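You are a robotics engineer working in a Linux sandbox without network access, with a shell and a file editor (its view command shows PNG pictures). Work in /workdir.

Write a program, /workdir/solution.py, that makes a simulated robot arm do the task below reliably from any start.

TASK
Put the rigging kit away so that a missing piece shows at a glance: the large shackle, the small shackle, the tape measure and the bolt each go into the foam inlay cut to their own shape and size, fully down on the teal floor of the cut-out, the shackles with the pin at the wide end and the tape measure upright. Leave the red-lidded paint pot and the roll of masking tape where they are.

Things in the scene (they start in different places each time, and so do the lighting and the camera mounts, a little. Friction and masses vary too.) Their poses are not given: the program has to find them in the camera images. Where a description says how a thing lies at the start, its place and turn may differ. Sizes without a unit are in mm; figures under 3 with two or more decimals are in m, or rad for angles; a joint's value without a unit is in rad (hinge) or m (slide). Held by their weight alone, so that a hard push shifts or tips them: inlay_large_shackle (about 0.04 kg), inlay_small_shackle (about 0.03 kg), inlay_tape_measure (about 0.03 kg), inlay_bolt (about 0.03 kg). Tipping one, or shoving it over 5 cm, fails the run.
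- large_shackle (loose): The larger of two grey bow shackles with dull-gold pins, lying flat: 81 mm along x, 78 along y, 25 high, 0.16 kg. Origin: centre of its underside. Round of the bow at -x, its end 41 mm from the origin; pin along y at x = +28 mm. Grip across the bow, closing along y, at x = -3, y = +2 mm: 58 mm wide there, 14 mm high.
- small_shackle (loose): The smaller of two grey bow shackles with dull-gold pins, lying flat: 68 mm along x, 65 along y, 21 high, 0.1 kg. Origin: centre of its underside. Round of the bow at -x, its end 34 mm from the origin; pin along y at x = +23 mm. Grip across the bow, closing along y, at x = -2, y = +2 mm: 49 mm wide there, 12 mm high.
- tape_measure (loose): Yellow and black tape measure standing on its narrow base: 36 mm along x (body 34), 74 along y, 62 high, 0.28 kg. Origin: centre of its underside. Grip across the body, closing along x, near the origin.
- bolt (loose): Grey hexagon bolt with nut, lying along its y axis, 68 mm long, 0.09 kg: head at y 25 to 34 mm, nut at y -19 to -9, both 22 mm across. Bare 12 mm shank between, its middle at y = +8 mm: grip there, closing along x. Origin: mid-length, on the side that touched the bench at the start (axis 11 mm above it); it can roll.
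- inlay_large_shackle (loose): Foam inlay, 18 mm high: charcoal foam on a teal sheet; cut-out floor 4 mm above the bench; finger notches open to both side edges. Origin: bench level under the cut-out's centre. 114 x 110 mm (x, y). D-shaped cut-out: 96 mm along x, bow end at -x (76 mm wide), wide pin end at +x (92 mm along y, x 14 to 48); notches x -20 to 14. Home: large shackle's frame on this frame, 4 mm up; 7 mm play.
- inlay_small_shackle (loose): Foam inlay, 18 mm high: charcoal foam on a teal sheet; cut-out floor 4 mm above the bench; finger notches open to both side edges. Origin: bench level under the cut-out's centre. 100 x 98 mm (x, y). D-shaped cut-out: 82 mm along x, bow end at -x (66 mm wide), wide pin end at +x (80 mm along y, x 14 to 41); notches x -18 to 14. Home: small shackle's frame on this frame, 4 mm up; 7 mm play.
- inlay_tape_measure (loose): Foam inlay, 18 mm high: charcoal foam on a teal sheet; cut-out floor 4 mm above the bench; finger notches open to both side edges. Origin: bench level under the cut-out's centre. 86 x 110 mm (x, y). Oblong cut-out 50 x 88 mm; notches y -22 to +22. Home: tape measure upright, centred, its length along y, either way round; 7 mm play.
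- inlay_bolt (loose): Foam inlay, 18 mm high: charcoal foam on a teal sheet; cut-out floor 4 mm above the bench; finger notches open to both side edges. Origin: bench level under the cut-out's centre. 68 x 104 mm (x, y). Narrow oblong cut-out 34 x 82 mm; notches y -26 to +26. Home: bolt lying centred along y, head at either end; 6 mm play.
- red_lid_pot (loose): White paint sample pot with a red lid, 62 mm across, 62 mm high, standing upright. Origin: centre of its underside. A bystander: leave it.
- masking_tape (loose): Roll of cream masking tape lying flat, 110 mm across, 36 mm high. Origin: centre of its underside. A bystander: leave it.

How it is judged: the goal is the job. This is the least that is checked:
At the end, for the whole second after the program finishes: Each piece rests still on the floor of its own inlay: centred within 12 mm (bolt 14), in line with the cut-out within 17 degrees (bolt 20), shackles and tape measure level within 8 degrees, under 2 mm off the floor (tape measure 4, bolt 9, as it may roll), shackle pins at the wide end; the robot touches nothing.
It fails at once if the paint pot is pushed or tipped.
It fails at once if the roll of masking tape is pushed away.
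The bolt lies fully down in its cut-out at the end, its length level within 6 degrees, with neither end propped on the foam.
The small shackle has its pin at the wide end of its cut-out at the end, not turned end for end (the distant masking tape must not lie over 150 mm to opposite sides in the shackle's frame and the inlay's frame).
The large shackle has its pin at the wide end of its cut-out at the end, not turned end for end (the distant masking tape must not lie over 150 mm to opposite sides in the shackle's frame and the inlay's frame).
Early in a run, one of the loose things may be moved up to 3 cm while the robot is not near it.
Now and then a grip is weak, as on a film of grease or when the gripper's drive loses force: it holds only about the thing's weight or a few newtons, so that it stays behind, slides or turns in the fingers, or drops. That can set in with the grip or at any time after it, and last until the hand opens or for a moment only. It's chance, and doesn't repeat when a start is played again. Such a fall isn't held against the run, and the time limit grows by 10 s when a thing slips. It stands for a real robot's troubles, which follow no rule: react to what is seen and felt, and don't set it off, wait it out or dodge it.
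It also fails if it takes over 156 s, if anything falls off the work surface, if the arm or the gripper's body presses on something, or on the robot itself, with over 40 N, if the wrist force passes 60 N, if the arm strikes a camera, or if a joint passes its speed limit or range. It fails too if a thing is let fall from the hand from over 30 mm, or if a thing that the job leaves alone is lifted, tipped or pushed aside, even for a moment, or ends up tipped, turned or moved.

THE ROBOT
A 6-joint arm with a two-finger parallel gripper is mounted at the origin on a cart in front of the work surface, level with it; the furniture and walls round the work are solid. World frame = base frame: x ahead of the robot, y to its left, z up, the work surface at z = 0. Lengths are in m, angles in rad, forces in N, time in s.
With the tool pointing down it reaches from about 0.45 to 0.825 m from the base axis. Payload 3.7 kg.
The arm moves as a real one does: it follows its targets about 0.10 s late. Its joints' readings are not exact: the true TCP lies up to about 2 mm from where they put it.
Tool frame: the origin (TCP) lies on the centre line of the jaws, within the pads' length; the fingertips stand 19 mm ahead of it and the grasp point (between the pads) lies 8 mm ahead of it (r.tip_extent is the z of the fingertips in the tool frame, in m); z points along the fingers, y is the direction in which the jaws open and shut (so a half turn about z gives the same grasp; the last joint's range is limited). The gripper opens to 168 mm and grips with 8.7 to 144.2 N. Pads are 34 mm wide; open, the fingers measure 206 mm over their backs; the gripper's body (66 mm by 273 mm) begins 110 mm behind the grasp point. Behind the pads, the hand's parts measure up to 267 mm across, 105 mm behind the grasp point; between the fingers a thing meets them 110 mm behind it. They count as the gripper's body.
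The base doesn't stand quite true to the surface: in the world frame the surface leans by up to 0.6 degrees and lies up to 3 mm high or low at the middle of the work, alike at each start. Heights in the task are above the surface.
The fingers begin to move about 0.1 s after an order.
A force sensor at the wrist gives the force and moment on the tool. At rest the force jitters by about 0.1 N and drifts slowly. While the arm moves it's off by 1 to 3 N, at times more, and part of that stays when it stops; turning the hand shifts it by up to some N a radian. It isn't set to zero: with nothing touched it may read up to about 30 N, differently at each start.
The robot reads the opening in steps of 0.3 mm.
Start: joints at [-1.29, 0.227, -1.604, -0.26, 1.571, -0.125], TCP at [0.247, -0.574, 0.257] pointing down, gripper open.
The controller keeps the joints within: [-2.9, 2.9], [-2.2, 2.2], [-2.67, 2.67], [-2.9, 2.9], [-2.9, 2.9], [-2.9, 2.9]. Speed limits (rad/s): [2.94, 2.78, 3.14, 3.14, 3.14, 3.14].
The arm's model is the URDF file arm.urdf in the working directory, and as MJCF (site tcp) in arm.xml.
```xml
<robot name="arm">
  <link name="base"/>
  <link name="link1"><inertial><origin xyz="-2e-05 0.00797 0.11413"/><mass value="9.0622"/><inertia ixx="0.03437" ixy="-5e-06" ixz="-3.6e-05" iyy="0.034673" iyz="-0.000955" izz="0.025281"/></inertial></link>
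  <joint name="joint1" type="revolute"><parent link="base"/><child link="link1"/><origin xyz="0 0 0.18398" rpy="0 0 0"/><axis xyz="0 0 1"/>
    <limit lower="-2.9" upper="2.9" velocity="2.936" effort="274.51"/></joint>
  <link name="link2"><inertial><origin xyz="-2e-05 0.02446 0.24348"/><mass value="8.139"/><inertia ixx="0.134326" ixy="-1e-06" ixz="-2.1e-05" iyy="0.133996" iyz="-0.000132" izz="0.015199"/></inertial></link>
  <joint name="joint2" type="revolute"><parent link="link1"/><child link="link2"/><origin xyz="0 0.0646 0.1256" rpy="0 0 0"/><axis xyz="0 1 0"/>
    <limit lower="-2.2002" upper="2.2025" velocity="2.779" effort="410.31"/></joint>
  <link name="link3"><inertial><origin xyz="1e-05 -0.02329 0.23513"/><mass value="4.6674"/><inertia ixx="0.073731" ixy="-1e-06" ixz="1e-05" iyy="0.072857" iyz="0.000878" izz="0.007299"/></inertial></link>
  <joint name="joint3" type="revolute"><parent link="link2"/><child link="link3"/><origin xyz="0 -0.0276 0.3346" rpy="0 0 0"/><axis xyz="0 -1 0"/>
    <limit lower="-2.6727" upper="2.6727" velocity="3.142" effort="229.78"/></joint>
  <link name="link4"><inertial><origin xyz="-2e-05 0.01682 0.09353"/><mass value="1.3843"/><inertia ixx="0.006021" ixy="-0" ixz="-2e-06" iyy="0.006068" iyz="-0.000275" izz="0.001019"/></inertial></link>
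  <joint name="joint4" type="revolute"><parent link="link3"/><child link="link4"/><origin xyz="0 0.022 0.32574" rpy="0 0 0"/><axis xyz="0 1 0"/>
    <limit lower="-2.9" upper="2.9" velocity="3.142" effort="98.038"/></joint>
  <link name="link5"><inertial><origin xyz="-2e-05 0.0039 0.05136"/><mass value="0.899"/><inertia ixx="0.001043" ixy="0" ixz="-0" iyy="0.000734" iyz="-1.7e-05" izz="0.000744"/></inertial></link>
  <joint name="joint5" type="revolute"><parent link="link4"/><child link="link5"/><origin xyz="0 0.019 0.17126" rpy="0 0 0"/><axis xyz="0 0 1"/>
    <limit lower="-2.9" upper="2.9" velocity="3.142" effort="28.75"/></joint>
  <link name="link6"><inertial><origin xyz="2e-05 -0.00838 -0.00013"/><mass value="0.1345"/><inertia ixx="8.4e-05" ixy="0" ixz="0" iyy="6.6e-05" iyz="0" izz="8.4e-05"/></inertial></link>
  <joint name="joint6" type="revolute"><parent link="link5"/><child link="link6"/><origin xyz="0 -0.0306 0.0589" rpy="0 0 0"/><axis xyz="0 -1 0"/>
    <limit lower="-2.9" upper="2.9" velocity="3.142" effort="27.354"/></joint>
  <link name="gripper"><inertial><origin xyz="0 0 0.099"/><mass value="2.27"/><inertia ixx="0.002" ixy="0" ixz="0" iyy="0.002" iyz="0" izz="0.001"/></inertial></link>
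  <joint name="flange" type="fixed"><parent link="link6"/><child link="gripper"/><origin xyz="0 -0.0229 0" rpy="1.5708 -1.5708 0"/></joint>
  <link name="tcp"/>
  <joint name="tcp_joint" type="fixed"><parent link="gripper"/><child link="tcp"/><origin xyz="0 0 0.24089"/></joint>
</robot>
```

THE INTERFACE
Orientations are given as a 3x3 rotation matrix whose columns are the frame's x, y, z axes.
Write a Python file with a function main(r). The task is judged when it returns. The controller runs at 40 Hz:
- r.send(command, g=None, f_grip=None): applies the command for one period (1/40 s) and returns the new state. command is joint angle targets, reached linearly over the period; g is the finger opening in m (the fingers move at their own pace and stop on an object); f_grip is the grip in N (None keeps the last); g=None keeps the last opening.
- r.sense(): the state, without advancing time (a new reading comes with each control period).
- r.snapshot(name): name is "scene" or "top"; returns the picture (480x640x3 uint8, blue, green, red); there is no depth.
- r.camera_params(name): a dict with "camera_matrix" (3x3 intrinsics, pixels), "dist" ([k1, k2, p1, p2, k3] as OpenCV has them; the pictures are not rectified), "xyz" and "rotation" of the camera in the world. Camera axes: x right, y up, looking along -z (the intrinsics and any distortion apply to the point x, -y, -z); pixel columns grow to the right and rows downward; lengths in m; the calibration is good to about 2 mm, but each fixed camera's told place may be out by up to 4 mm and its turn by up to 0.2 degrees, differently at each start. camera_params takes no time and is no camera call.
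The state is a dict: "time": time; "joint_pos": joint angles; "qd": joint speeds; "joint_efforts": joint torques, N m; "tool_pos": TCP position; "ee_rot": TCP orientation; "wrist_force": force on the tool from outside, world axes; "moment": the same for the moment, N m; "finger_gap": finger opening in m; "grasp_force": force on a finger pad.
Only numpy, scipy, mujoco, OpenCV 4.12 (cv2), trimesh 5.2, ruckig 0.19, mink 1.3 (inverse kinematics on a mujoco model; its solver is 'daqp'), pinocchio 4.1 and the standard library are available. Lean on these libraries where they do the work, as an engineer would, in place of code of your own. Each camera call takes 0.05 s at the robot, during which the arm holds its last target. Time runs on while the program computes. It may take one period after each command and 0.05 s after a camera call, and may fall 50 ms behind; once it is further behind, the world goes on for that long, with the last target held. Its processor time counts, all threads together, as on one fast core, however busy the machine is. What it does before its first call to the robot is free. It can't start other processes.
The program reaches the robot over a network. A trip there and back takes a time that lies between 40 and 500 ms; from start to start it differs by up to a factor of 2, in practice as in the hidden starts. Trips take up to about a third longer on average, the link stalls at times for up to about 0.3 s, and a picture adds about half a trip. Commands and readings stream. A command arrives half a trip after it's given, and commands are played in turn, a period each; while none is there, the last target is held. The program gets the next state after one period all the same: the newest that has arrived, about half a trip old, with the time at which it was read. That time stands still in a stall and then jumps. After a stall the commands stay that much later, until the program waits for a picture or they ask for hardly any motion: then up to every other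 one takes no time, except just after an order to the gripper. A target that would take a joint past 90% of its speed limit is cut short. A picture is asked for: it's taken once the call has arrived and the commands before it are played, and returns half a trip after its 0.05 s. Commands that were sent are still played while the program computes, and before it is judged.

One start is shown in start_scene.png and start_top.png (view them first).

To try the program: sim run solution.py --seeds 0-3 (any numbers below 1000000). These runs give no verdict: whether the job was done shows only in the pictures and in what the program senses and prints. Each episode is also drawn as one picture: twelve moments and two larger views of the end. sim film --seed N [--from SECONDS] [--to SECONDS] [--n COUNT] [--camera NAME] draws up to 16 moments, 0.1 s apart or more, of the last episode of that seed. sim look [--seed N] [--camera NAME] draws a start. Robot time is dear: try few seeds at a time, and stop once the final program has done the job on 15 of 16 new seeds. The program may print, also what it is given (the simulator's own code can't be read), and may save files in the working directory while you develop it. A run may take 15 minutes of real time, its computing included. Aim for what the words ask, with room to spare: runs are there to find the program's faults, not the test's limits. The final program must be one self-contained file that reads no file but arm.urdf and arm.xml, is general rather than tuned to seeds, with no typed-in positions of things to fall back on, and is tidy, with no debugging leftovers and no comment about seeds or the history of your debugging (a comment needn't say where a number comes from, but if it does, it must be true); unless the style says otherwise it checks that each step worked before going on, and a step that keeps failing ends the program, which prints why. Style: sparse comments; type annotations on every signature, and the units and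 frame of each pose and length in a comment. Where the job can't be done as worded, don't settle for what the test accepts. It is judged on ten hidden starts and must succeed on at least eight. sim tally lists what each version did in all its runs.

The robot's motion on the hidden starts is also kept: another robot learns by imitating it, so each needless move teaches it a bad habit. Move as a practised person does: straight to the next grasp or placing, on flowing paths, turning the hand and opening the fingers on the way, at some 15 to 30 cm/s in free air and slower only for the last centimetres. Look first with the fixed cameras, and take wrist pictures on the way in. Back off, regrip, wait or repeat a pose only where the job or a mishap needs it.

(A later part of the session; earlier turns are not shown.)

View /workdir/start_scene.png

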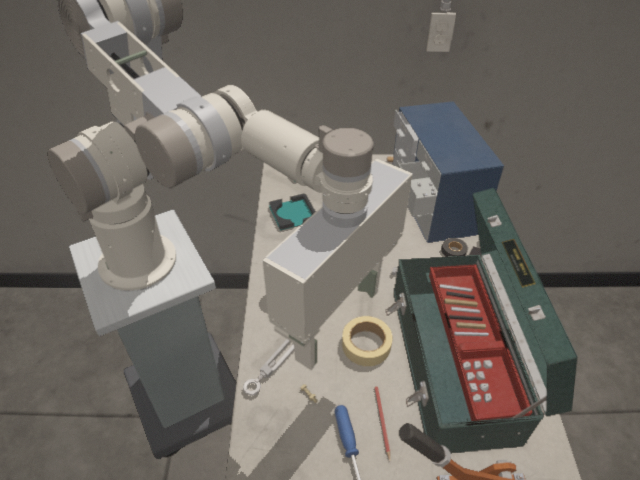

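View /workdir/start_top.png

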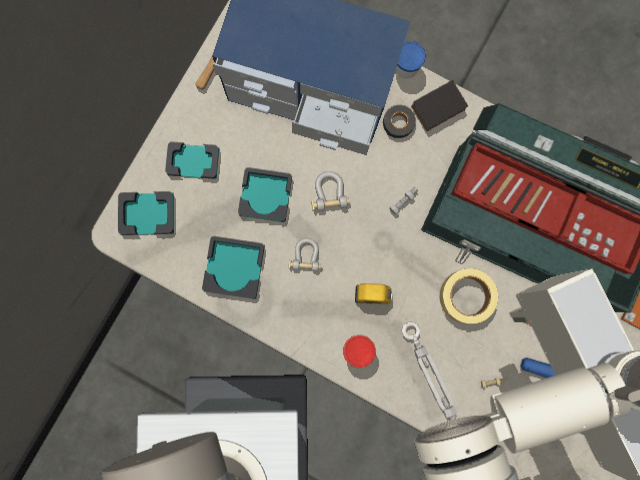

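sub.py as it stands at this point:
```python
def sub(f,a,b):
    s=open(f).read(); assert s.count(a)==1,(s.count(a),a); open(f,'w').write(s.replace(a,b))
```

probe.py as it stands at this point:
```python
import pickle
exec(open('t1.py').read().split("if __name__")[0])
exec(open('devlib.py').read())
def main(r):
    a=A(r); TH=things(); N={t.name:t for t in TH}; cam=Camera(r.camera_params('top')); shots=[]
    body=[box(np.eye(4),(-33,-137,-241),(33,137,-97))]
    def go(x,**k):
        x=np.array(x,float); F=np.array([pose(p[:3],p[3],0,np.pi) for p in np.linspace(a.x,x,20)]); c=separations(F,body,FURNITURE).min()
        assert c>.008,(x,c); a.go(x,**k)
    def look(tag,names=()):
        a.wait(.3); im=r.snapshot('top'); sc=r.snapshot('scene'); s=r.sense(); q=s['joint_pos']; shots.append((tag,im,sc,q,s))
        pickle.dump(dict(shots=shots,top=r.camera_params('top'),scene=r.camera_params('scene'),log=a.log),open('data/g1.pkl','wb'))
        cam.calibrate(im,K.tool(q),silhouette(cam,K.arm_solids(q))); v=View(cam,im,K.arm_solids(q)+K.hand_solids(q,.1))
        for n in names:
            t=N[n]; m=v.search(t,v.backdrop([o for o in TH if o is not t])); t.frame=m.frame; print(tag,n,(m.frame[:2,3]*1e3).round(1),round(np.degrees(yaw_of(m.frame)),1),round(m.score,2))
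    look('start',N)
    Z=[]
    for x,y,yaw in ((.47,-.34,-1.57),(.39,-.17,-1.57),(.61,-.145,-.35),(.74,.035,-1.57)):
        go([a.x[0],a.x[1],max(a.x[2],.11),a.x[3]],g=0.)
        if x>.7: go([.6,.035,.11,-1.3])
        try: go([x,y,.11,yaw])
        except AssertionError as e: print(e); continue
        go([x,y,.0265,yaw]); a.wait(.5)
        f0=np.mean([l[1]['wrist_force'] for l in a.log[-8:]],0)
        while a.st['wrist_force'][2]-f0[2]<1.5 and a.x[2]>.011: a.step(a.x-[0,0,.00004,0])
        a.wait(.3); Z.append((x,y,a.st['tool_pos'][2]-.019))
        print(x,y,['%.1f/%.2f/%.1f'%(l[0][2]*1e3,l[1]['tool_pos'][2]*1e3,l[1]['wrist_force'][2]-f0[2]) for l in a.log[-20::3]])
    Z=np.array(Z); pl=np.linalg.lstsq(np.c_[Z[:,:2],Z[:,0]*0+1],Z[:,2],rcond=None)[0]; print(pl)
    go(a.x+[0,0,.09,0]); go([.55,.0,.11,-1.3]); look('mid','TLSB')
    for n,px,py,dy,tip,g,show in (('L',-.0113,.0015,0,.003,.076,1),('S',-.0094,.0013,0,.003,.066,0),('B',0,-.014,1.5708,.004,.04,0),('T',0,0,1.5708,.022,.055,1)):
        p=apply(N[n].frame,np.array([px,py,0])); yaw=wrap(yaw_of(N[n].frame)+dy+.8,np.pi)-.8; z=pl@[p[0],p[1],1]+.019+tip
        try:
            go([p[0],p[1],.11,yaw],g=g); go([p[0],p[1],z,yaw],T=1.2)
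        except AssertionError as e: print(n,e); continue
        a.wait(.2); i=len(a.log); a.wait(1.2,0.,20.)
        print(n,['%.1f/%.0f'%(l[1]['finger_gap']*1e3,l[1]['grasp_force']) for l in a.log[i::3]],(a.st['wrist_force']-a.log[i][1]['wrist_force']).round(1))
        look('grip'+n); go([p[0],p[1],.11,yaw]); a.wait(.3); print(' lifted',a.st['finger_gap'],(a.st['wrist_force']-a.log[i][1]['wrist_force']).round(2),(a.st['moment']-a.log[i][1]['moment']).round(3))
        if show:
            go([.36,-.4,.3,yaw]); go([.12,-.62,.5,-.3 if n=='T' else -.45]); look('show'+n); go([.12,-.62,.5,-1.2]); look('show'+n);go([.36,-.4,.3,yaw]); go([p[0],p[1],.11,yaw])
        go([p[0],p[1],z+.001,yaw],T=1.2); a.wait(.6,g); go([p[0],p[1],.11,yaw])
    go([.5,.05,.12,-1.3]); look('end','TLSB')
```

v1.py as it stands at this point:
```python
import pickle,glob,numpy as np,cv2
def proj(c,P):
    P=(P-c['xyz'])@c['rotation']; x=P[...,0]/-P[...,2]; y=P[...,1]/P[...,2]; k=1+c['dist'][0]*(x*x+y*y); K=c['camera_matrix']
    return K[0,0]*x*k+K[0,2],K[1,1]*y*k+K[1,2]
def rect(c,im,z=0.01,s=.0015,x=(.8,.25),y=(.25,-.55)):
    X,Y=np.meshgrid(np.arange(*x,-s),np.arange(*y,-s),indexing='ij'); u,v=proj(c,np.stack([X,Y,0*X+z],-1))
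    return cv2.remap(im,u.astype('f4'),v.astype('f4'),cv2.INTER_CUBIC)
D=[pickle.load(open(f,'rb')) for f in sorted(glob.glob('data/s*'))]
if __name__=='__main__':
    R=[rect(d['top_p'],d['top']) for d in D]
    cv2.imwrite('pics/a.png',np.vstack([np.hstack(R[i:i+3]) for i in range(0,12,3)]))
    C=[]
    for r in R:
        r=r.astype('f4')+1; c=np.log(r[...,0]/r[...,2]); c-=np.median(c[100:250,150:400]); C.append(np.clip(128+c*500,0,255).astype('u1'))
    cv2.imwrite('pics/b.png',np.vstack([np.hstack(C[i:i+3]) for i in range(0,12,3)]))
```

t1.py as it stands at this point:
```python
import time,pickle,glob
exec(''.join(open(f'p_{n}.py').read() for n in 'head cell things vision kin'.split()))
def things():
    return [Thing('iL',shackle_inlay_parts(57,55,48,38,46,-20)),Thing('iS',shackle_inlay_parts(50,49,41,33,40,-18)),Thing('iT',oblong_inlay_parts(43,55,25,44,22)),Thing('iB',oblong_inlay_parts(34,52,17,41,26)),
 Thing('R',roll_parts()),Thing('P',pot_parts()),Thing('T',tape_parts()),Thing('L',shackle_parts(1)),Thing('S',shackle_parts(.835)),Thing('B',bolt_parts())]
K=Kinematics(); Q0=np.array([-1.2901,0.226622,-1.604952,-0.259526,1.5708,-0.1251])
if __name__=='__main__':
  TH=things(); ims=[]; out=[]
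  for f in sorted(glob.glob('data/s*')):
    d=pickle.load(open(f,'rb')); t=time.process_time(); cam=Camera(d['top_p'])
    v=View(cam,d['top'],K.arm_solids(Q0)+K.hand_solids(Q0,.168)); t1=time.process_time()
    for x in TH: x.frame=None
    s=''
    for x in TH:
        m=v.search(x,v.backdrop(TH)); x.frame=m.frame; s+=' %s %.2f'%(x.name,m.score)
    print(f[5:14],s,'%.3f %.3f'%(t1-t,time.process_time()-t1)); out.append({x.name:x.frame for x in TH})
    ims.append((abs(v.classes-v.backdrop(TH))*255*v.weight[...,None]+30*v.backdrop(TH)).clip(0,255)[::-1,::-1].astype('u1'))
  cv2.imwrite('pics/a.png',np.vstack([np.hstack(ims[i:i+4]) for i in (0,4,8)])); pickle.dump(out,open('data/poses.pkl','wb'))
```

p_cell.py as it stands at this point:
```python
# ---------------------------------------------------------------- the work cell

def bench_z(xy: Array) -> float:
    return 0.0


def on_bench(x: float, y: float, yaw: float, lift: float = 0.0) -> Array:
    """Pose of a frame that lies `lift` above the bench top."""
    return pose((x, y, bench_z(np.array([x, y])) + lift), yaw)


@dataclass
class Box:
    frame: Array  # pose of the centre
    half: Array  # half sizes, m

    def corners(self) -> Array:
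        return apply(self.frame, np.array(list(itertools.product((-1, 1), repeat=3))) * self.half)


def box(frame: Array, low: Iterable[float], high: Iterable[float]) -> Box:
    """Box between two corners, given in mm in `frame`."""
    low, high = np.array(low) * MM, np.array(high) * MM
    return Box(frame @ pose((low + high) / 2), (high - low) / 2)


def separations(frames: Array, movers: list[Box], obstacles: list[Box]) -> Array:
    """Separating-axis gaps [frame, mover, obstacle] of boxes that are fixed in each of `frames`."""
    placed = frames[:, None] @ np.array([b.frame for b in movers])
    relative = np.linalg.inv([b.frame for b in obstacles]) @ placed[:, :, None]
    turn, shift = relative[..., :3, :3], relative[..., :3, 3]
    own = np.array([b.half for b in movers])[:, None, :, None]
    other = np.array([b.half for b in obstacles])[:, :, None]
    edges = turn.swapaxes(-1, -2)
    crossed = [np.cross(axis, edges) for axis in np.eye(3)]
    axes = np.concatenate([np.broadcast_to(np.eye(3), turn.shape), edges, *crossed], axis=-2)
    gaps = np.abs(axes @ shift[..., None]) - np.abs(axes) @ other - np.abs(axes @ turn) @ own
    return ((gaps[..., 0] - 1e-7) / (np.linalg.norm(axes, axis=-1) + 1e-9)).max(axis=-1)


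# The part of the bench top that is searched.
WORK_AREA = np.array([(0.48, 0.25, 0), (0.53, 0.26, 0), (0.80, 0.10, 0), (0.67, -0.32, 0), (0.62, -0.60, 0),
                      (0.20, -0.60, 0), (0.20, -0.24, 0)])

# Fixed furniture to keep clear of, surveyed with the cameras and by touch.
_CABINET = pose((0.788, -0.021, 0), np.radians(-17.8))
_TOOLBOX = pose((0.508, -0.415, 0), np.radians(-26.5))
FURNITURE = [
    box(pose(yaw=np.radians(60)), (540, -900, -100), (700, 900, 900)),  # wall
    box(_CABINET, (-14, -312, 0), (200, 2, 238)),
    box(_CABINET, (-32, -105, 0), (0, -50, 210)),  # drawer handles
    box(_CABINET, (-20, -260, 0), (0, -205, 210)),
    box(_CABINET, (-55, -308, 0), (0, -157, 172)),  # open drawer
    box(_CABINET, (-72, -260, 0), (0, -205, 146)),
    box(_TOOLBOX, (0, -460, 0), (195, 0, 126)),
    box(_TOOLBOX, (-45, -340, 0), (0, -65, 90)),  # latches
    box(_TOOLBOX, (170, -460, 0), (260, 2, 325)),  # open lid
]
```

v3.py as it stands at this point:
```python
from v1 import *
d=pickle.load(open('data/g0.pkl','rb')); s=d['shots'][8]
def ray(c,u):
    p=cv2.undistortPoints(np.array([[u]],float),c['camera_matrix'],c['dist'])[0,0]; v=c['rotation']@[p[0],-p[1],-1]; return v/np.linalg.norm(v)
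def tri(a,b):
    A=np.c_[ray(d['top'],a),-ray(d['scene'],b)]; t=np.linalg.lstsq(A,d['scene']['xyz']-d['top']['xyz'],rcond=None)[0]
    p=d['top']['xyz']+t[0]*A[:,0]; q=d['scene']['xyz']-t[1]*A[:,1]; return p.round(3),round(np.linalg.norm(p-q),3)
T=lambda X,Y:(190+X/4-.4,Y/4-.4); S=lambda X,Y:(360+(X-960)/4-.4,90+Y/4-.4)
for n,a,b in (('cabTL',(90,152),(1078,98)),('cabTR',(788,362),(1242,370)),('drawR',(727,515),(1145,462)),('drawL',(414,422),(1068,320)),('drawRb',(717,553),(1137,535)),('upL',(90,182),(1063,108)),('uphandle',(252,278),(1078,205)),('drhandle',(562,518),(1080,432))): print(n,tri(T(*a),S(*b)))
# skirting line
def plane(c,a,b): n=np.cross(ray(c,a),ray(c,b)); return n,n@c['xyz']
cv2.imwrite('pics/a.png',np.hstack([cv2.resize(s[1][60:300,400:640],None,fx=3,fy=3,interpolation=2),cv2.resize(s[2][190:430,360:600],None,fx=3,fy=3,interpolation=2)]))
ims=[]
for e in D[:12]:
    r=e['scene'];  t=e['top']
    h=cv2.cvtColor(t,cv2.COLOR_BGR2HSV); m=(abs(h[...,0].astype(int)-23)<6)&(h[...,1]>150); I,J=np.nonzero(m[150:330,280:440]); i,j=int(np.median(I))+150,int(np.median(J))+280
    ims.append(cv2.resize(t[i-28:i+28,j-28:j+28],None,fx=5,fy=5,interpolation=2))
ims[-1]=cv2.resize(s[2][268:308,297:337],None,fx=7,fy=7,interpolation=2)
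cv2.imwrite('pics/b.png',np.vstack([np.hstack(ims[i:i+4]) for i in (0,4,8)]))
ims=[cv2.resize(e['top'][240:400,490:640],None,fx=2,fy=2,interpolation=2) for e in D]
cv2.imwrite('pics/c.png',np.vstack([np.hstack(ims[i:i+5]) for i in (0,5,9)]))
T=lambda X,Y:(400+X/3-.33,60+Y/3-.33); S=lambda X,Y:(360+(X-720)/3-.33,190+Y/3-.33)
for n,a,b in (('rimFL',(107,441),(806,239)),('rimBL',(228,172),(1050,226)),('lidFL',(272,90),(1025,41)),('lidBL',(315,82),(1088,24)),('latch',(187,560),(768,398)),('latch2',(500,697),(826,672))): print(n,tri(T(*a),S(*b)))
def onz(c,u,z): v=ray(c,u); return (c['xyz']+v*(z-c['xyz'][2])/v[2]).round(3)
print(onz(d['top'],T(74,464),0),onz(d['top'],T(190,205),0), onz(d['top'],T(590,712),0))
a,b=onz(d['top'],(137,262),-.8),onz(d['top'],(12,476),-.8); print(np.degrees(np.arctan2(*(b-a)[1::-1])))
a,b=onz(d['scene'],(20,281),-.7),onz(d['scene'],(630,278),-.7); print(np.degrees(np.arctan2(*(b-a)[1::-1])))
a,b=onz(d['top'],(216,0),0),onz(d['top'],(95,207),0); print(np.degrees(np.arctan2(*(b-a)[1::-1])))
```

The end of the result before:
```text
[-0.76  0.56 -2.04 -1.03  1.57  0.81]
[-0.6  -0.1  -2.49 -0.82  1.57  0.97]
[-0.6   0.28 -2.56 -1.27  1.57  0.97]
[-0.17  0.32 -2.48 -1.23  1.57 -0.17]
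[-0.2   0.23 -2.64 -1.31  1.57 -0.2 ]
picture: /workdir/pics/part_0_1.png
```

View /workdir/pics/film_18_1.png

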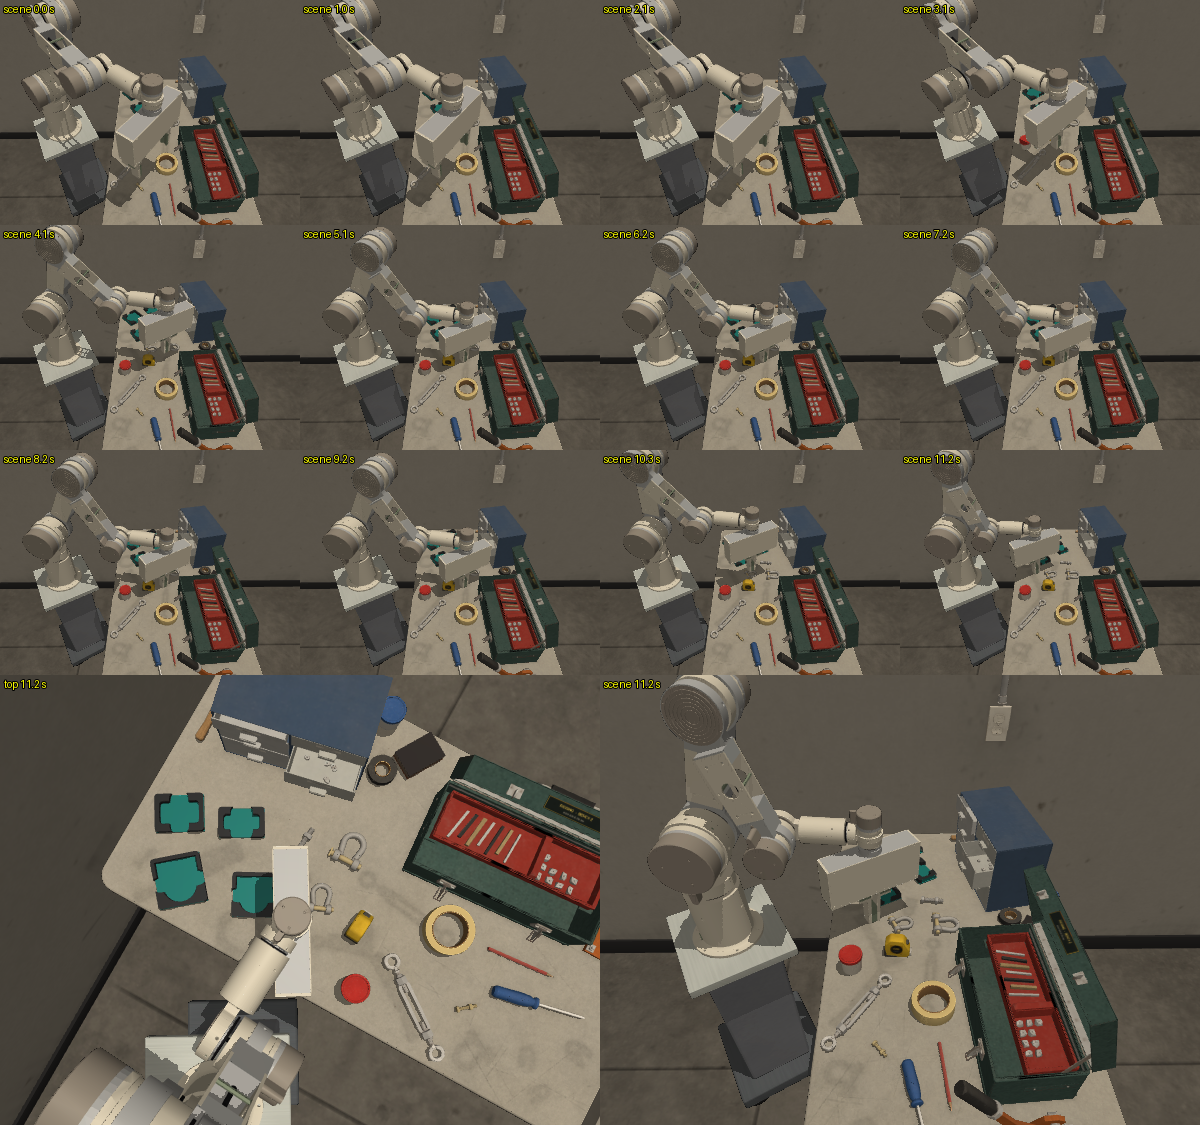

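```bash
cd /workdir; python - <<'E'
from sub import sub
sub('probe.py',"a.go(x,**k)","a.go(x,**k); pickle.dump(a.log,open('data/log.pkl','wb'))")
sub('probe.py',"go([x,y,.0265,yaw]); a.wait(.5)","go([x,y,.04,yaw]); a.wait(.6); print(' '.join('%.1f/%.1f'%(l[0][2]*1e3,l[1]['tool_pos'][2]*1e3) for l in a.log[-36::2])); go([x,y,.0275 if x<.5 else .029,yaw],T=1.); a.wait(.4)")
sub('probe.py',"(.47,-.34,-1.57),(.39,-.17,-1.57)","(.39,-.175,-1.57),")
sub('probe.py',"-1.57),,","-1.57),")
sub('probe.py',"Z=[]","Z=[(.47,-.34,.0015)]")
sub('probe.py',"go([p[0],p[1],z,yaw],T=1.2)","go([p[0],p[1],z+.015,yaw],T=1.); go([p[0],p[1],z,yaw],T=.9)")
sub('probe.py',"go([p[0],p[1],z+.001,yaw],T=1.2)","go([p[0],p[1],z+.015,yaw],T=1.); go([p[0],p[1],z+.0015,yaw],T=.9)")
E
sim run probe.py --seeds 1
```

```text
seed 1: stopped at 43.11 s: the force at the wrist passed 60 N (43.11 s, 1.03 s of it while the program computed)
  peaks (forces smoothed over 0.04 s; joint_speed as a share of its limit): {'wrist_N': 61.34, 'joint_speed': 0.89}
  printed:
    start iL [494.   80.9] 10.5 0.98
    start iS [458.6 -86.2] -2.2 0.99
    start iT [647.3  79.9] 1.2 0.95
    start iB [623.  -59.8] -1.0 0.97
    start R [ 371.5 -515.6] 25.2 1.02
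    start P [ 250.1 -301.7] 50.5 0.98
    start T [ 385.5 -317.5] 54.8 0.91
    start L [ 567.9 -286. ] 150.8 0.9
    start S [ 449.5 -233.7] 171.8 0.82
    start B [ 578.  -199.6] 53.8 0.79
    69.6/110.5 59.3/108.9 50.7/104.9 44.5/98.0 41.1/90.1 40.0/78.8 40.0/64.6 40.0/53.2 40.0/44.0 40.0/37.9 40.0/35.3 40.0/36.1 40.0/38.3 40.0/40.5 40.0/42.0 40.0/42.4 40.0/42.3 40.0/42.1
    0.39 -0.175 ['19.7/20.15/-0.2', '19.6/20.03/0.0', '19.5/19.92/0.0', '19.5/19.84/12.5', '19.5/19.83/17.9', '19.5/19.81/25.3', '19.5/19.80/29.3']
    69.6/104.6 59.3/104.9 50.7/102.5 44.5/95.1 41.1/86.1 40.0/77.3 40.0/63.9 40.0/53.0 40.0/44.1 40.0/38.4 40.0/36.3 40.0/37.1 40.0/38.4 40.0/40.3 40.0/41.4 40.0/41.8 40.0/41.8 40.0/41.8
    0.61 -0.145 ['20.7/21.10/0.1', '20.6/20.96/-0.0', '20.4/20.86/1.5', '20.4/20.82/8.2', '20.4/20.81/10.3', '20.4/20.80/13.6', '20.4/20.79/14.4']
    69.6/102.7 59.3/104.2 50.7/103.7 44.5/99.5 41.1/88.8 40.0/79.0 40.0/64.6 40.0/53.5 40.0/45.1 40.0/40.1 40.0/38.4 40.0/38.9 40.0/40.0 40.0/41.1 40.0/41.8 40.0/42.0 40.0/42.0 40.0/42.0
    0.74 0.035 ['21.0/21.36/-0.1', '20.9/21.27/0.1', '20.8/21.17/1.1', '20.7/21.14/4.2', '20.7/21.12/6.5', '20.7/21.11/10.7', '20.7/21.10/10.8']
    [ 0.00476479 -0.00182353 -0.00136688]
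    mid T [ 386.1 -317.4] 55.0 0.92
    mid L [ 559.8 -304.5] 151.0 0.91
    mid S [ 450.2 -233.6] 171.9 0.82
    mid B [ 579.4 -199.7] 53.4 0.77
    L (array([ 0.56897894, -0.31125261,  0.03891176, -0.50563111]), np.float64(-0.010088341339537803))
    S ['66.0/0', '66.0/0', '66.0/0', '66.0/0', '60.7/0', '50.2/0', '46.9/20', '46.9/20', '47.5/6', '47.5/4', '47.5/4', '47.5/4', '47.5/4', '47.5/4', '47.5/4', '47.5/4'] [-0.  -0.   0.2]
     lifted 0.000552 [0.4  0.32 0.87] [0.028 0.035 0.004]
seed 1 drawn, picture: /workdir/pics/film_19_1.png
1 run
```

```bash
cd /workdir; cat > t3.py <<'E'
import pickle,cv2
exec(open('devlib.py').read())
L=pickle.load(open('data/log.pkl','rb'))
q=L[0][1]['joint_pos']; Q=[]
for x,s in L: q=ik(x[:3],Rd(x[3]),q); Q.append(q)
Q=np.array(Q); M=np.array([s['joint_pos'] for x,s in L]); t=np.array([s['time'] for x,s in L]); X=np.array([x for x,s in L]); P=np.array([s['tool_pos'] for x,s in L])
np.savez('data/dyn.npz',Q=Q,M=M,t=t,X=X,P=P)
print(len(t),np.round(np.diff(t)[:400]*40).astype(int))
def plot(fn,rows,W=1500,H=150):
    im=np.full((H*len(rows),W,3),255,'u1')
    for k,ys in enumerate(rows):
        lo=min(y.min() for y in ys); hi=max(y.max() for y in ys)+1e-9
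        for y,c in zip(ys,((255,0,0),(0,0,255),(0,140,0))): cv2.polylines(im,[np.c_[np.linspace(0,W,len(y)),H*(k+1)-5-(y-lo)/(hi-lo)*(H-10)].astype('i4')],False,c)
        cv2.putText(im,'%.4g..%.4g'%(lo,hi),(0,H*k+15),0,.5,(0,0,0))
    cv2.imwrite(fn,im)
n=700;k=7
plot('pics/a.png',[[Q[:n,j],M[k:n+k,j]] for j in (1,)]+[[M[k:n+k,j]-Q[:n,j]] for j in (0,1,2,3,5)]+[[(P[k:n+k,j]-X[:n,j])*1e3] for j in range(3)],H=120)
E
python t3.py
```

View /workdir/pics/a.png

```text
1580 [ 1  1  1  1  1  1  1  1  1  1  1 35  1  1  1  1  1  1  1  1  1  1  1  1
  1  1  1  1  1  1  1  1  1  1  1  1  1  1  1  1  1  1  0  2  1  1  1  1
  1  1  1  1  1  1  1  1  1  1  1  1  1  1  1  1  1  1  1  1  1  1  1  1
  1  1  1  1  0  1  2  1  1  1  1  1  1  1  1  1  1  1  1  1  2  1  1  1
  1  1  1  1  1  1  1  1  1  1  1  1  1  1  1  1  1  1  1  1  1  1  1  1
  1  1  1  1  1  1  1  1  1  1  1  0  2  1  1  1  1  1  1  1  1  1  1  1
  1  1  1  1  1  1  2  1  1  1  1  1  1  1  1  1  1  1  1  1  1  1  0  1
  2  1  1  1  1  1  1  1  1  1  1  1  1  1  1  1  1  1  0  1  2  1  1  1
  1  1  1  1  1  1  1  1  1  1  1  1  1  1  1  1  0  2  1  1  1  1  1  1
  1  1  1  1  1  1  1  1  1  1  1  1  1  1  1  1  1  1  1  1  1  1  1  0
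  2  1  1  1  1  1  1  1  1  0  1  1  1  1  1  1  1  1  1  2  1  1  1  1
  1  1  1  1  1  1  1  1  1  1  1  1  1  1  1  1  1  1  1  1  1  1  1  1
  1  1  1  1  2  1  1  1  1  1  1  1  1  1  1  1  2  1  1  1  1  1  1  1
  1  1  1  1  1  1  1  1  1  1  1  1  1  1  1  1  1  1  1  1  1  1  1  1
  1  1  1  1  1  1  1  1  1  1  1  1  1  1  1  1  1  1  1  1  1  1  1  1
  1  1  1  1  1  1  1  1  1  1  1  1  1  1  1  1  1  1  1  1  1  1  1  1
  1  0  1  2  1  1  1  1  1  1  1  1  1  1  1  1]
```

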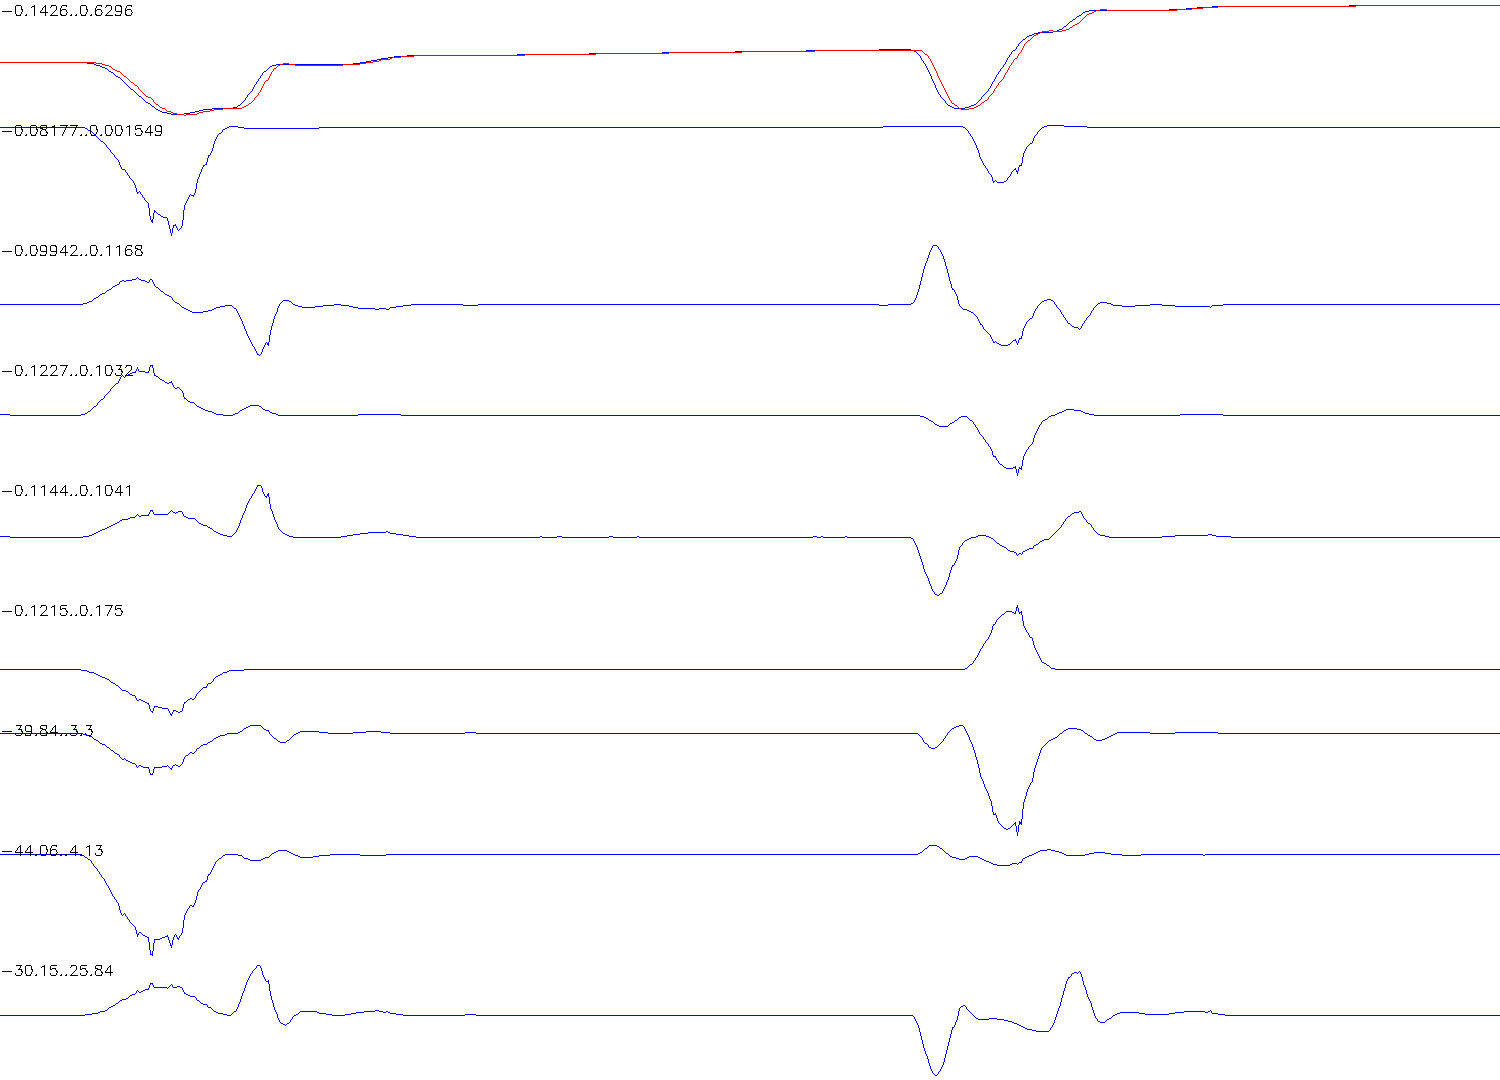

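```bash
cd /workdir; python - <<'E'
s=open('probe.py').read()
i=s.index("    Z=[("); 
s=s[:i]+'''    pl=np.array([ 0.00476479,-0.00182353,-0.00136688])
    for x,y,yaw,z0 in ((.555,-.44,-.46,.135),(.47,-.34,-1.57,.007)):
        go([a.x[0],a.x[1],max(a.x[2],.19),a.x[3]],g=0.); go([x,y,.19,yaw]); go([x,y,z0+.034,yaw],T=1.2); go([x,y,z0+.019,yaw],T=1.); a.wait(.5)
        f0=np.mean([l[1]['wrist_force'] for l in a.log[-8:]],0)
        while a.st['wrist_force'][2]-f0[2]<1.5 and a.x[2]>z0-.005: a.step(a.x-[0,0,.00005,0])
        a.wait(.3); print(x,y,a.st['tool_pos'][2]-.019,a.st['wrist_force']-f0)
    go(a.x+[0,0,.1,0]); go([.5,.02,.12,-1.3]); look('mid','TLSB')
    for n,px,py,dy,tip,g,show in (('L',-.0113,.0015,0,.0035,.076,1),('S',-.0094,.0013,0,.0035,.066,0),('T',0,0,1.5708,.022,.055,1),('T',0,0,0,.018,.09,0),('S',0,.0013,1.5708,.0035,.086,0),('B',0,-.0045,1.5708,.005,.04,0),('B',0,0,0,.006,.086,0)):
        p=apply(N[n].frame,np.array([px,py,0])); yaw=wrap(yaw_of(N[n].frame)+dy+.8,np.pi)-.8; z=pl@[p[0],p[1],1]+.019+tip
        try:
            go([p[0],p[1],.11,yaw],g=g); go([p[0],p[1],z+.015,yaw],T=1.); go([p[0],p[1],z,yaw],T=.9)
        except AssertionError as e: print(n,e); continue
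        a.wait(.3); i=len(a.log); a.wait(.9,0.,20.)
        print(n,['%.1f/%.0f'%(l[1]['finger_gap']*1e3,l[1]['grasp_force']) for l in a.log[i+6::3]],(a.st['wrist_force']-a.log[i][1]['wrist_force']).round(1))
        go([p[0],p[1],.11,yaw],T=1.); a.wait(.4); print(' lifted',a.st['finger_gap'],a.st['grasp_force'],(a.st['wrist_force']-a.log[i][1]['wrist_force']).round(2),(a.st['moment']-a.log[i][1]['moment']).round(3))
        if a.st['finger_gap']>.005:
            if show:
                go([.36,-.4,.3,yaw]); go([.12,-.62,.5,-1.9 if n=='T' else -2.1]); look('show'+n); go([.12,-.62,.5,-1.2]); look('show'+n);go([.36,-.4,.3,yaw]); go([p[0],p[1],.11,yaw])
            if a.st['finger_gap']>.005:
                go([p[0],p[1],z+.015,yaw],T=1.); go([p[0],p[1],z+.0015,yaw],T=.9); a.wait(.6,g); go([p[0],p[1],.11,yaw])
        go([.5,.0,.12,-1.3]); look('after',n)
    # pad cross-section: point the hand up at the top camera
    go([.45,-.35,.4,-.7],g=.04); q0=a.q.copy(); q1=np.array([-.75,-.25,-1.0,.82,-1.571,0.])
    for i in range(161): u=i/160; r.send(q0+(q1-q0)*(3*u*u-2*u**3))
    for i in range(20): r.send(q1)
    cv2.imwrite('pics/up.png',r.snapshot('top'))
'''
open('probe.py','w').write(s)
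exec(open('t1.py').read().split("if __name__")[0]); exec(open('devlib.py').read())
q=np.array([-0.58,0.32,-2.01,-0.75,1.57,-0.58]); q0=ik(np.array([.45,-.35,.4]),Rd(-.7),ik(np.array([.45,-.35,.25]),Rd(-.7),q)); q1=np.array([-.75,-.25,-1.0,.82,-1.571,0.])
for u in np.linspace(0,1,7): T=K.tool(q0+(q1-q0)*u); print(T[:3,3].round(2),T[:3,2].round(2))
E
```

```text
[ 0.45 -0.35  0.4 ] [-0.  0. -1.]
[ 0.33 -0.43  0.48] [-0.36 -0.35 -0.87]
[ 0.24 -0.49  0.62] [-0.61 -0.61 -0.5 ]
[ 0.19 -0.49  0.8 ] [-0.7  -0.72  0.  ]
[ 0.2  -0.44  0.97] [-0.6  -0.62  0.5 ]
[ 0.25 -0.33  1.1 ] [-0.34 -0.36  0.87]
[ 0.32 -0.19  1.17] [-0.  0.  1.]
```

```bash
cd /workdir; sed -i 's/\[-.75,-.25,-1.0,.82,/[-.7,-.3,-1.35,.52,/' probe.py; sim run probe.py --seeds 0; python - <<'E'
import pickle,cv2,numpy as np
exec(open('t1.py').read().split("if __name__")[0])
d=pickle.load(open('data/g1.pkl','rb')); ims=[]
for s in d['shots']:
    if s[0].startswith('show'):
        u=Camera(d['scene']).pixels(s[4]['tool_pos']-[0,0,.015]).astype(int); ims.append(cv2.resize(s[2][u[1]-50:u[1]+50,u[0]-55:u[0]+55],None,fx=6,fy=6,interpolation=2))
cv2.imwrite('pics/a.png',np.vstack([np.hstack(ims[i:i+2]) for i in range(0,len(ims),2)]))
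E
```

View /workdir/pics/a.png

View /workdir/pics/up.png

```text
seed 0: ran (127.63 s, 6.77 s of it while the program computed)
  peaks (forces smoothed over 0.04 s; joint_speed as a share of its limit): {'wrist_N': 27.83, 'joint_speed': 0.9}
  printed:
    start iL [703.9  64.2] -11.1 0.95
    start iS [544.6 130.1] 5.2 0.97
    start iT [622.2 -82.7] 168.4 0.99
    start iB [438.5   7.8] 172.3 0.98
    start R [ 366.6 -489.3] 12.5 1.01
    start P [ 231.7 -289.2] 108.9 0.99
    start T [ 529.9 -196.4] 32.9 0.99
    start L [ 414. -354.] 153.2 0.82
    start S [ 382.1 -189.3] 171.1 0.81
    start B [ 493.3 -250.9] 44.1 0.81
    0.555 -0.44 0.12652214292345 [-4.22857993  4.01301456  7.44544941]
    0.47 -0.34 0.0014676704008040609 [-12.57760343  11.38290766  22.25483672]
    mid T [ 529.1 -196.1] 32.7 0.98
    mid L [ 411.4 -353.7] 153.4 0.83
    mid S [ 391.1 -176.3] 171.3 0.82
    mid B [ 492.7 -250.9] 43.6 0.82
    L ['75.9/0', '75.9/0', '74.2/0', '65.1/0', '56.6/20', '56.6/20', '56.6/20', '56.6/20', '56.6/20', '56.6/20'] [0.1 0.  0.3]
     lifted 0.05658 20.000225538824452 [ 0.56 -0.15 -0.55] [-0.024 -0.026 -0.017]
    after L [ 411.5 -354. ] 153.1 0.84
    S ['66.0/0', '66.0/0', '64.3/0', '55.2/0', '46.9/20', '46.9/20', '46.9/20', '46.9/20', '46.9/20', '46.9/20'] [ 0.2 -0.1 -0.2]
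     lifted 0.046919999999999996 19.999926787713775 [ 0.14  0.07 -1.06] [-0.017 -0.023  0.009]
    after S [ 391.4 -176. ] 171.5 0.82
    T ['54.9/0', '54.9/0', '53.8/0', '44.2/0', '34.5/23', '34.5/20', '34.5/20', '34.5/20', '34.5/20', '34.5/20'] [ 0.2  0.2 -0.6]
     lifted 0.034499999999999996 19.531328103112173 [-0.02  0.25 -2.63] [ 0.013  0.023 -0.005]
    after T [ 530.2 -196.1] 32.5 0.99
    T ['90.0/0', '90.0/0', '88.9/0', '79.2/0', '68.2/0', '66.2/20', '66.2/20', '66.2/20', '66.2/20', '66.2/20'] [ 0.1 -0.1 -2.2]
     lifted 0.06624 19.961476251482964 [ 0.04  0.01 -2.62] [-0.012  0.006  0.002]
    after T [ 530.3 -196.8] 31.4 0.99
    S ['86.1/0', '86.1/0', '85.0/0', '76.5/0', '66.2/21', '66.0/20', '66.0/20', '66.0/20', '66.0/20', '66.0/20'] [ 0.  -0.2 -0.7]
     lifted 0.065964 19.893592423468363 [ 0.06 -0.05 -1.36] [ 0.006 -0.022 -0.012]
    after S [ 391.9 -176.1] 171.0 0.8
    B ['40.0/0', '40.0/0', '38.1/0', '27.9/0', '18.5/20', '18.5/20', '18.5/20', '18.5/20', '18.5/20', '18.5/20'] [0.1 0.2 0.1]
     lifted 0.018491999999999998 19.999971675711095 [-0.21  0.18 -0.74] [-0.013 -0.022 -0.008]
    after B [ 498.7 -244.9] 43.2 0.87
    B ['86.1/0', '86.1/0', '84.2/0', '76.5/0', '68.2/20', '68.2/20', '68.2/20', '68.2/20', '68.2/20', '68.2/20'] [-0.1  0.1  0.3]
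     lifted 0.068172 19.9997216463089 [ 0.08  0.   -1.05] [-0.025 -0.01   0.01 ]
    after B [ 498.6 -245.4] 42.8 0.86
seed 0 drawn, picture: /workdir/pics/film_20_0.png
1 run
```

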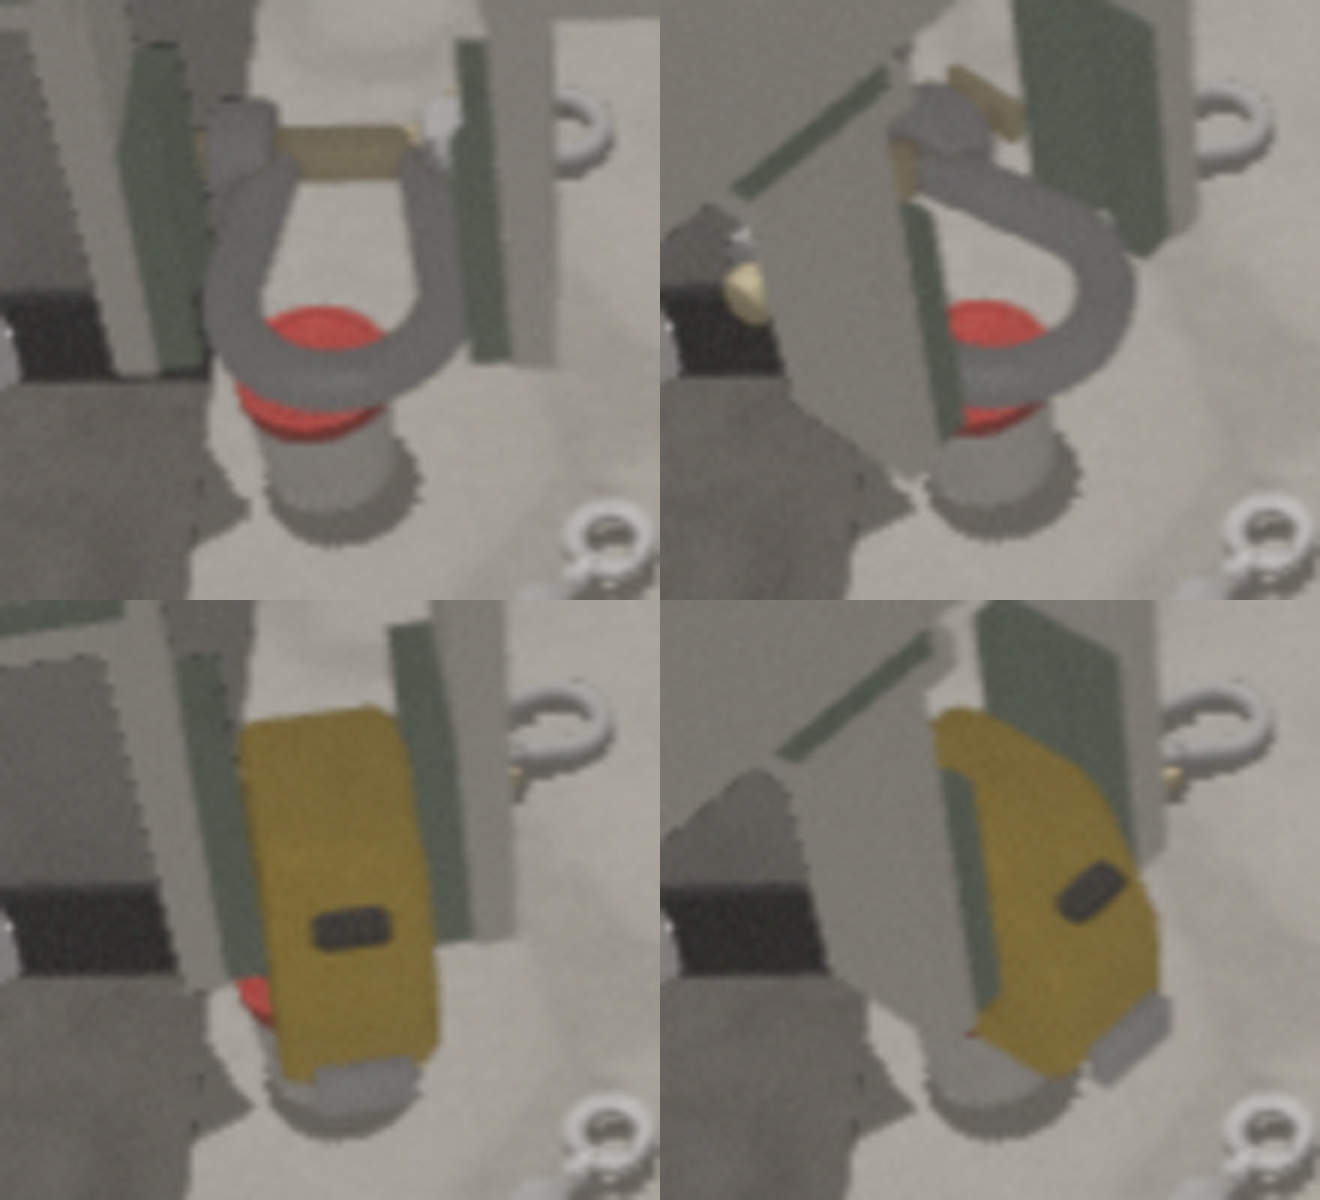

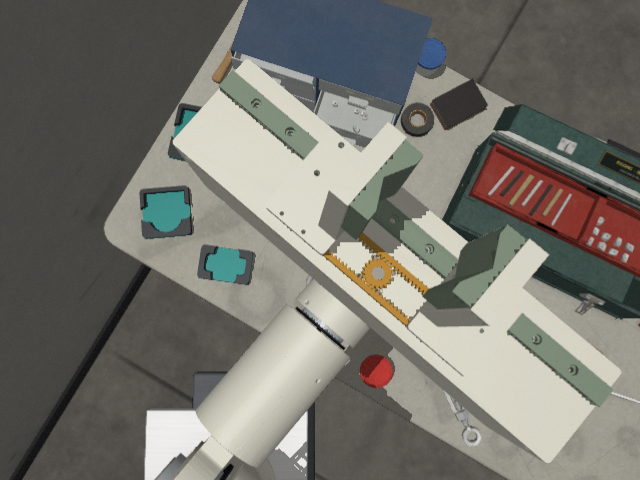

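```bash
cd /workdir; python - <<'E'
from sub import sub
sub('p_cell.py','''def bench_z(xy: Array) -> float:
    return 0.0
''','''def bench_z(xy: Array) -> float:
    """Height of the bench top, from touching it with the fingertips."""
    return float(0.0048 * xy[0] - 0.0018 * xy[1] - 0.0014)
''')
sub('p_cell.py','(195, 0, 126)','(195, 0, 126.5)')
E
cat > probe2.py <<'E'
import numpy as np,cv2
def main(r):
    q=r.sense()['joint_pos']; a=r.snapshot('top').astype(int); t0=0
    while r.sense()['time']<14:
        for i in range(6): r.send(q)
        b=r.snapshot('top').astype(int); m=abs(a-b).max(2)>25; t=r.sense()['time']
        if m.sum()>60: print('moved %.1f-%.1f'%(t0,t),np.mean(np.nonzero(m),1).round())
        a=b; t0=t
E
sim run probe2.py --seeds 0-5 | grep -v peaks
cat > t4.py <<'E'
from t1 import *
ims=[]
for f in sorted(glob.glob('data/s*'))[1:3]:
    d=pickle.load(open(f,'rb')); cam=Camera(d['top_p']); cam.calibrate(d['top'],K.tool(Q0),silhouette(cam,K.arm_solids(Q0)))
    im=cv2.resize(d['top'],None,fx=4,fy=4,interpolation=2)
    for b in FURNITURE[1:]:
        c=((cam.pixels(b.corners())+.5)*4).astype(int)
        for i in range(8):
            for k in (1,2,4):
                if not i&k: cv2.line(im,tuple(c[i]),tuple(c[i|k]),(0,0,255))
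    ims.append(im[:1100,760:2200])
cv2.imwrite('pics/a.png',ims[0])
E
python t4.py
```

View /workdir/pics/a.png

```text
seed 0: ran (15.62 s)
seed 1: ran (15.66 s)
seed 2: ran (15.62 s)
seed 3: ran (15.7 s)
seed 4: ran (15.86 s)
seed 5: ran (15.7 s)
seed 0 drawn, picture: /workdir/pics/film_26_0.png
seed 1 drawn, picture: /workdir/pics/film_26_1.png
seed 2 drawn, picture: /workdir/pics/film_26_2.png
seed 3 drawn, picture: /workdir/pics/film_26_3.png
seed 4 drawn, picture: /workdir/pics/film_26_4.png
seed 5 drawn, picture: /workdir/pics/film_26_5.png
6 run
```

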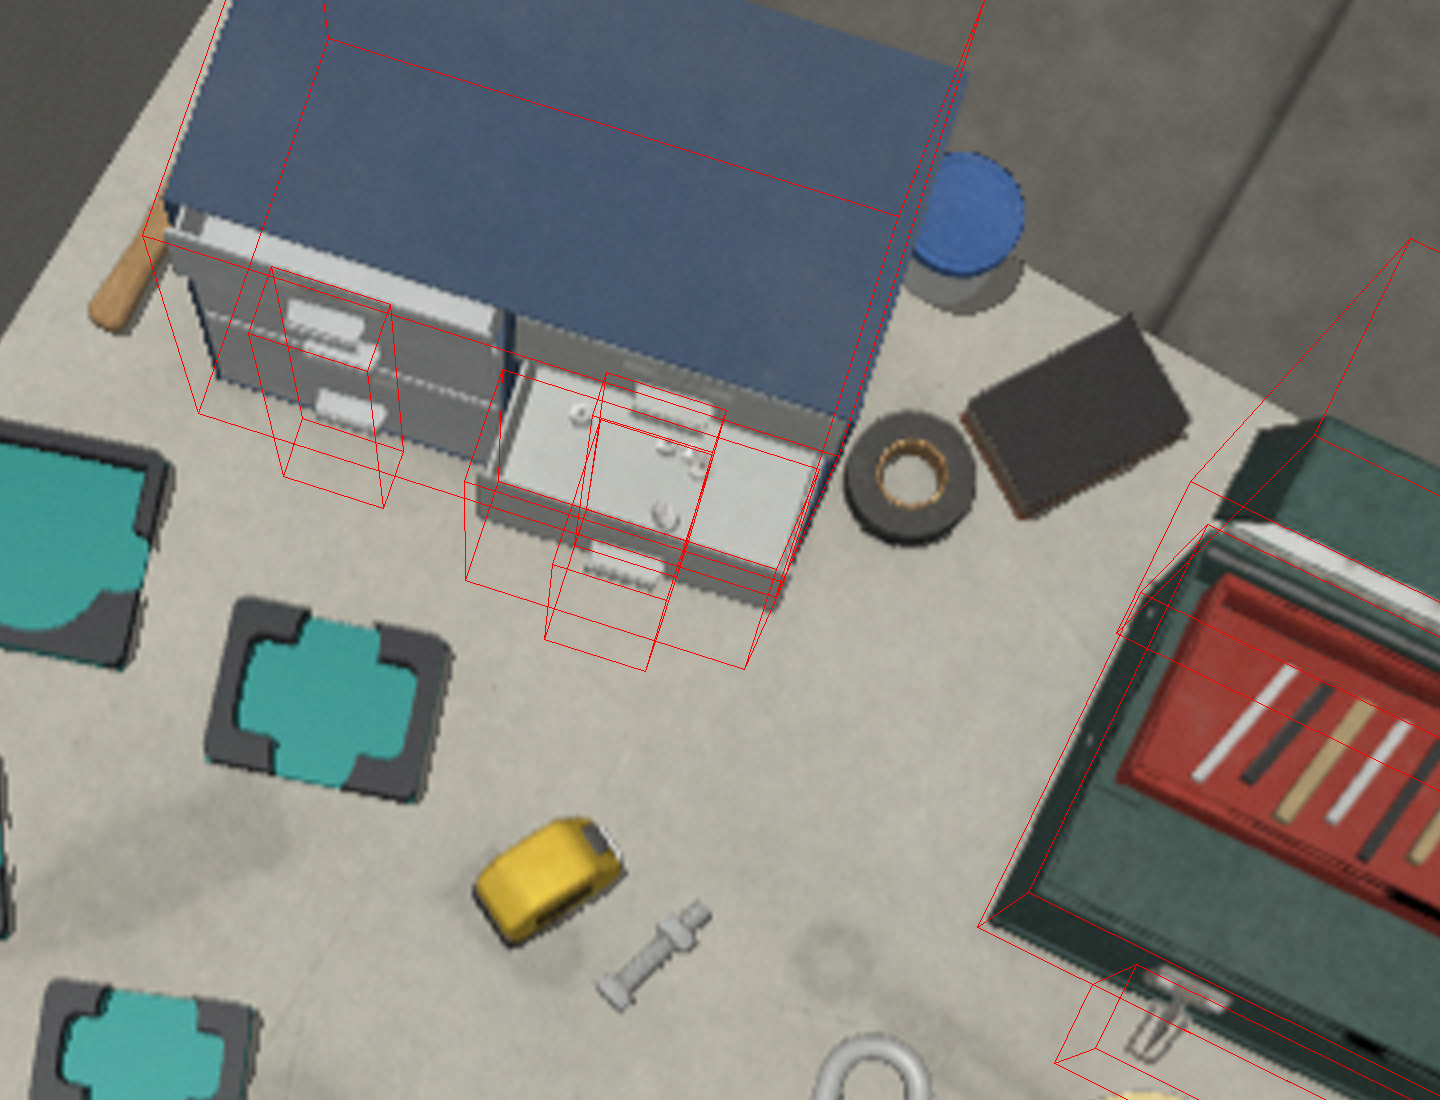

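```bash
cd /workdir; python - <<'E'
from sub import sub
sub('p_cell.py','(0.788, -0.021, 0)','(0.789, -0.026, 0)')
sub('p_cell.py','(0.508, -0.415, 0)','(0.508, -0.419, 0)')
exec(open('t1.py').read().split("if __name__")[0])
d=pickle.load(open('data/g0.pkl','rb')); TH=things(); L=[t for t in TH if t.name=='L'][0]
for s in d['shots']:
    cam=Camera(d['top']); q=s[4]['joint_pos']; v=View(cam,s[1],K.arm_solids(q)+K.hand_solids(q,.1)); m=v.search(L,v.backdrop([])); print(s[0],s[4]['time'],m.frame[:2,3].round(4),round(m.score,2),m.visible)
E
```

```text
start 0.8833 [ 0.5659 -0.2812] 0.91 1.0
f0 3.0083 [ 0.5659 -0.2813] 0.91 1.0
f1 5.2333 [ 0.5571 -0.2998] 0.9 1.0
f2 6.8583 [ 0.557  -0.2997] 0.91 1.0
f3 8.9917 [ 0.557  -0.2998] 0.91 1.0
a 12.8167 [ 0.4567 -0.225 ] 0.69 0.06628385325743037
b 14.6167 [ 0.4565 -0.225 ] 0.68 0.0720378607518746
c 16.5833 [ 0.557  -0.2998] 0.91 1.0
d 18.8667 [ 0.557  -0.2998] 0.91 1.0
```

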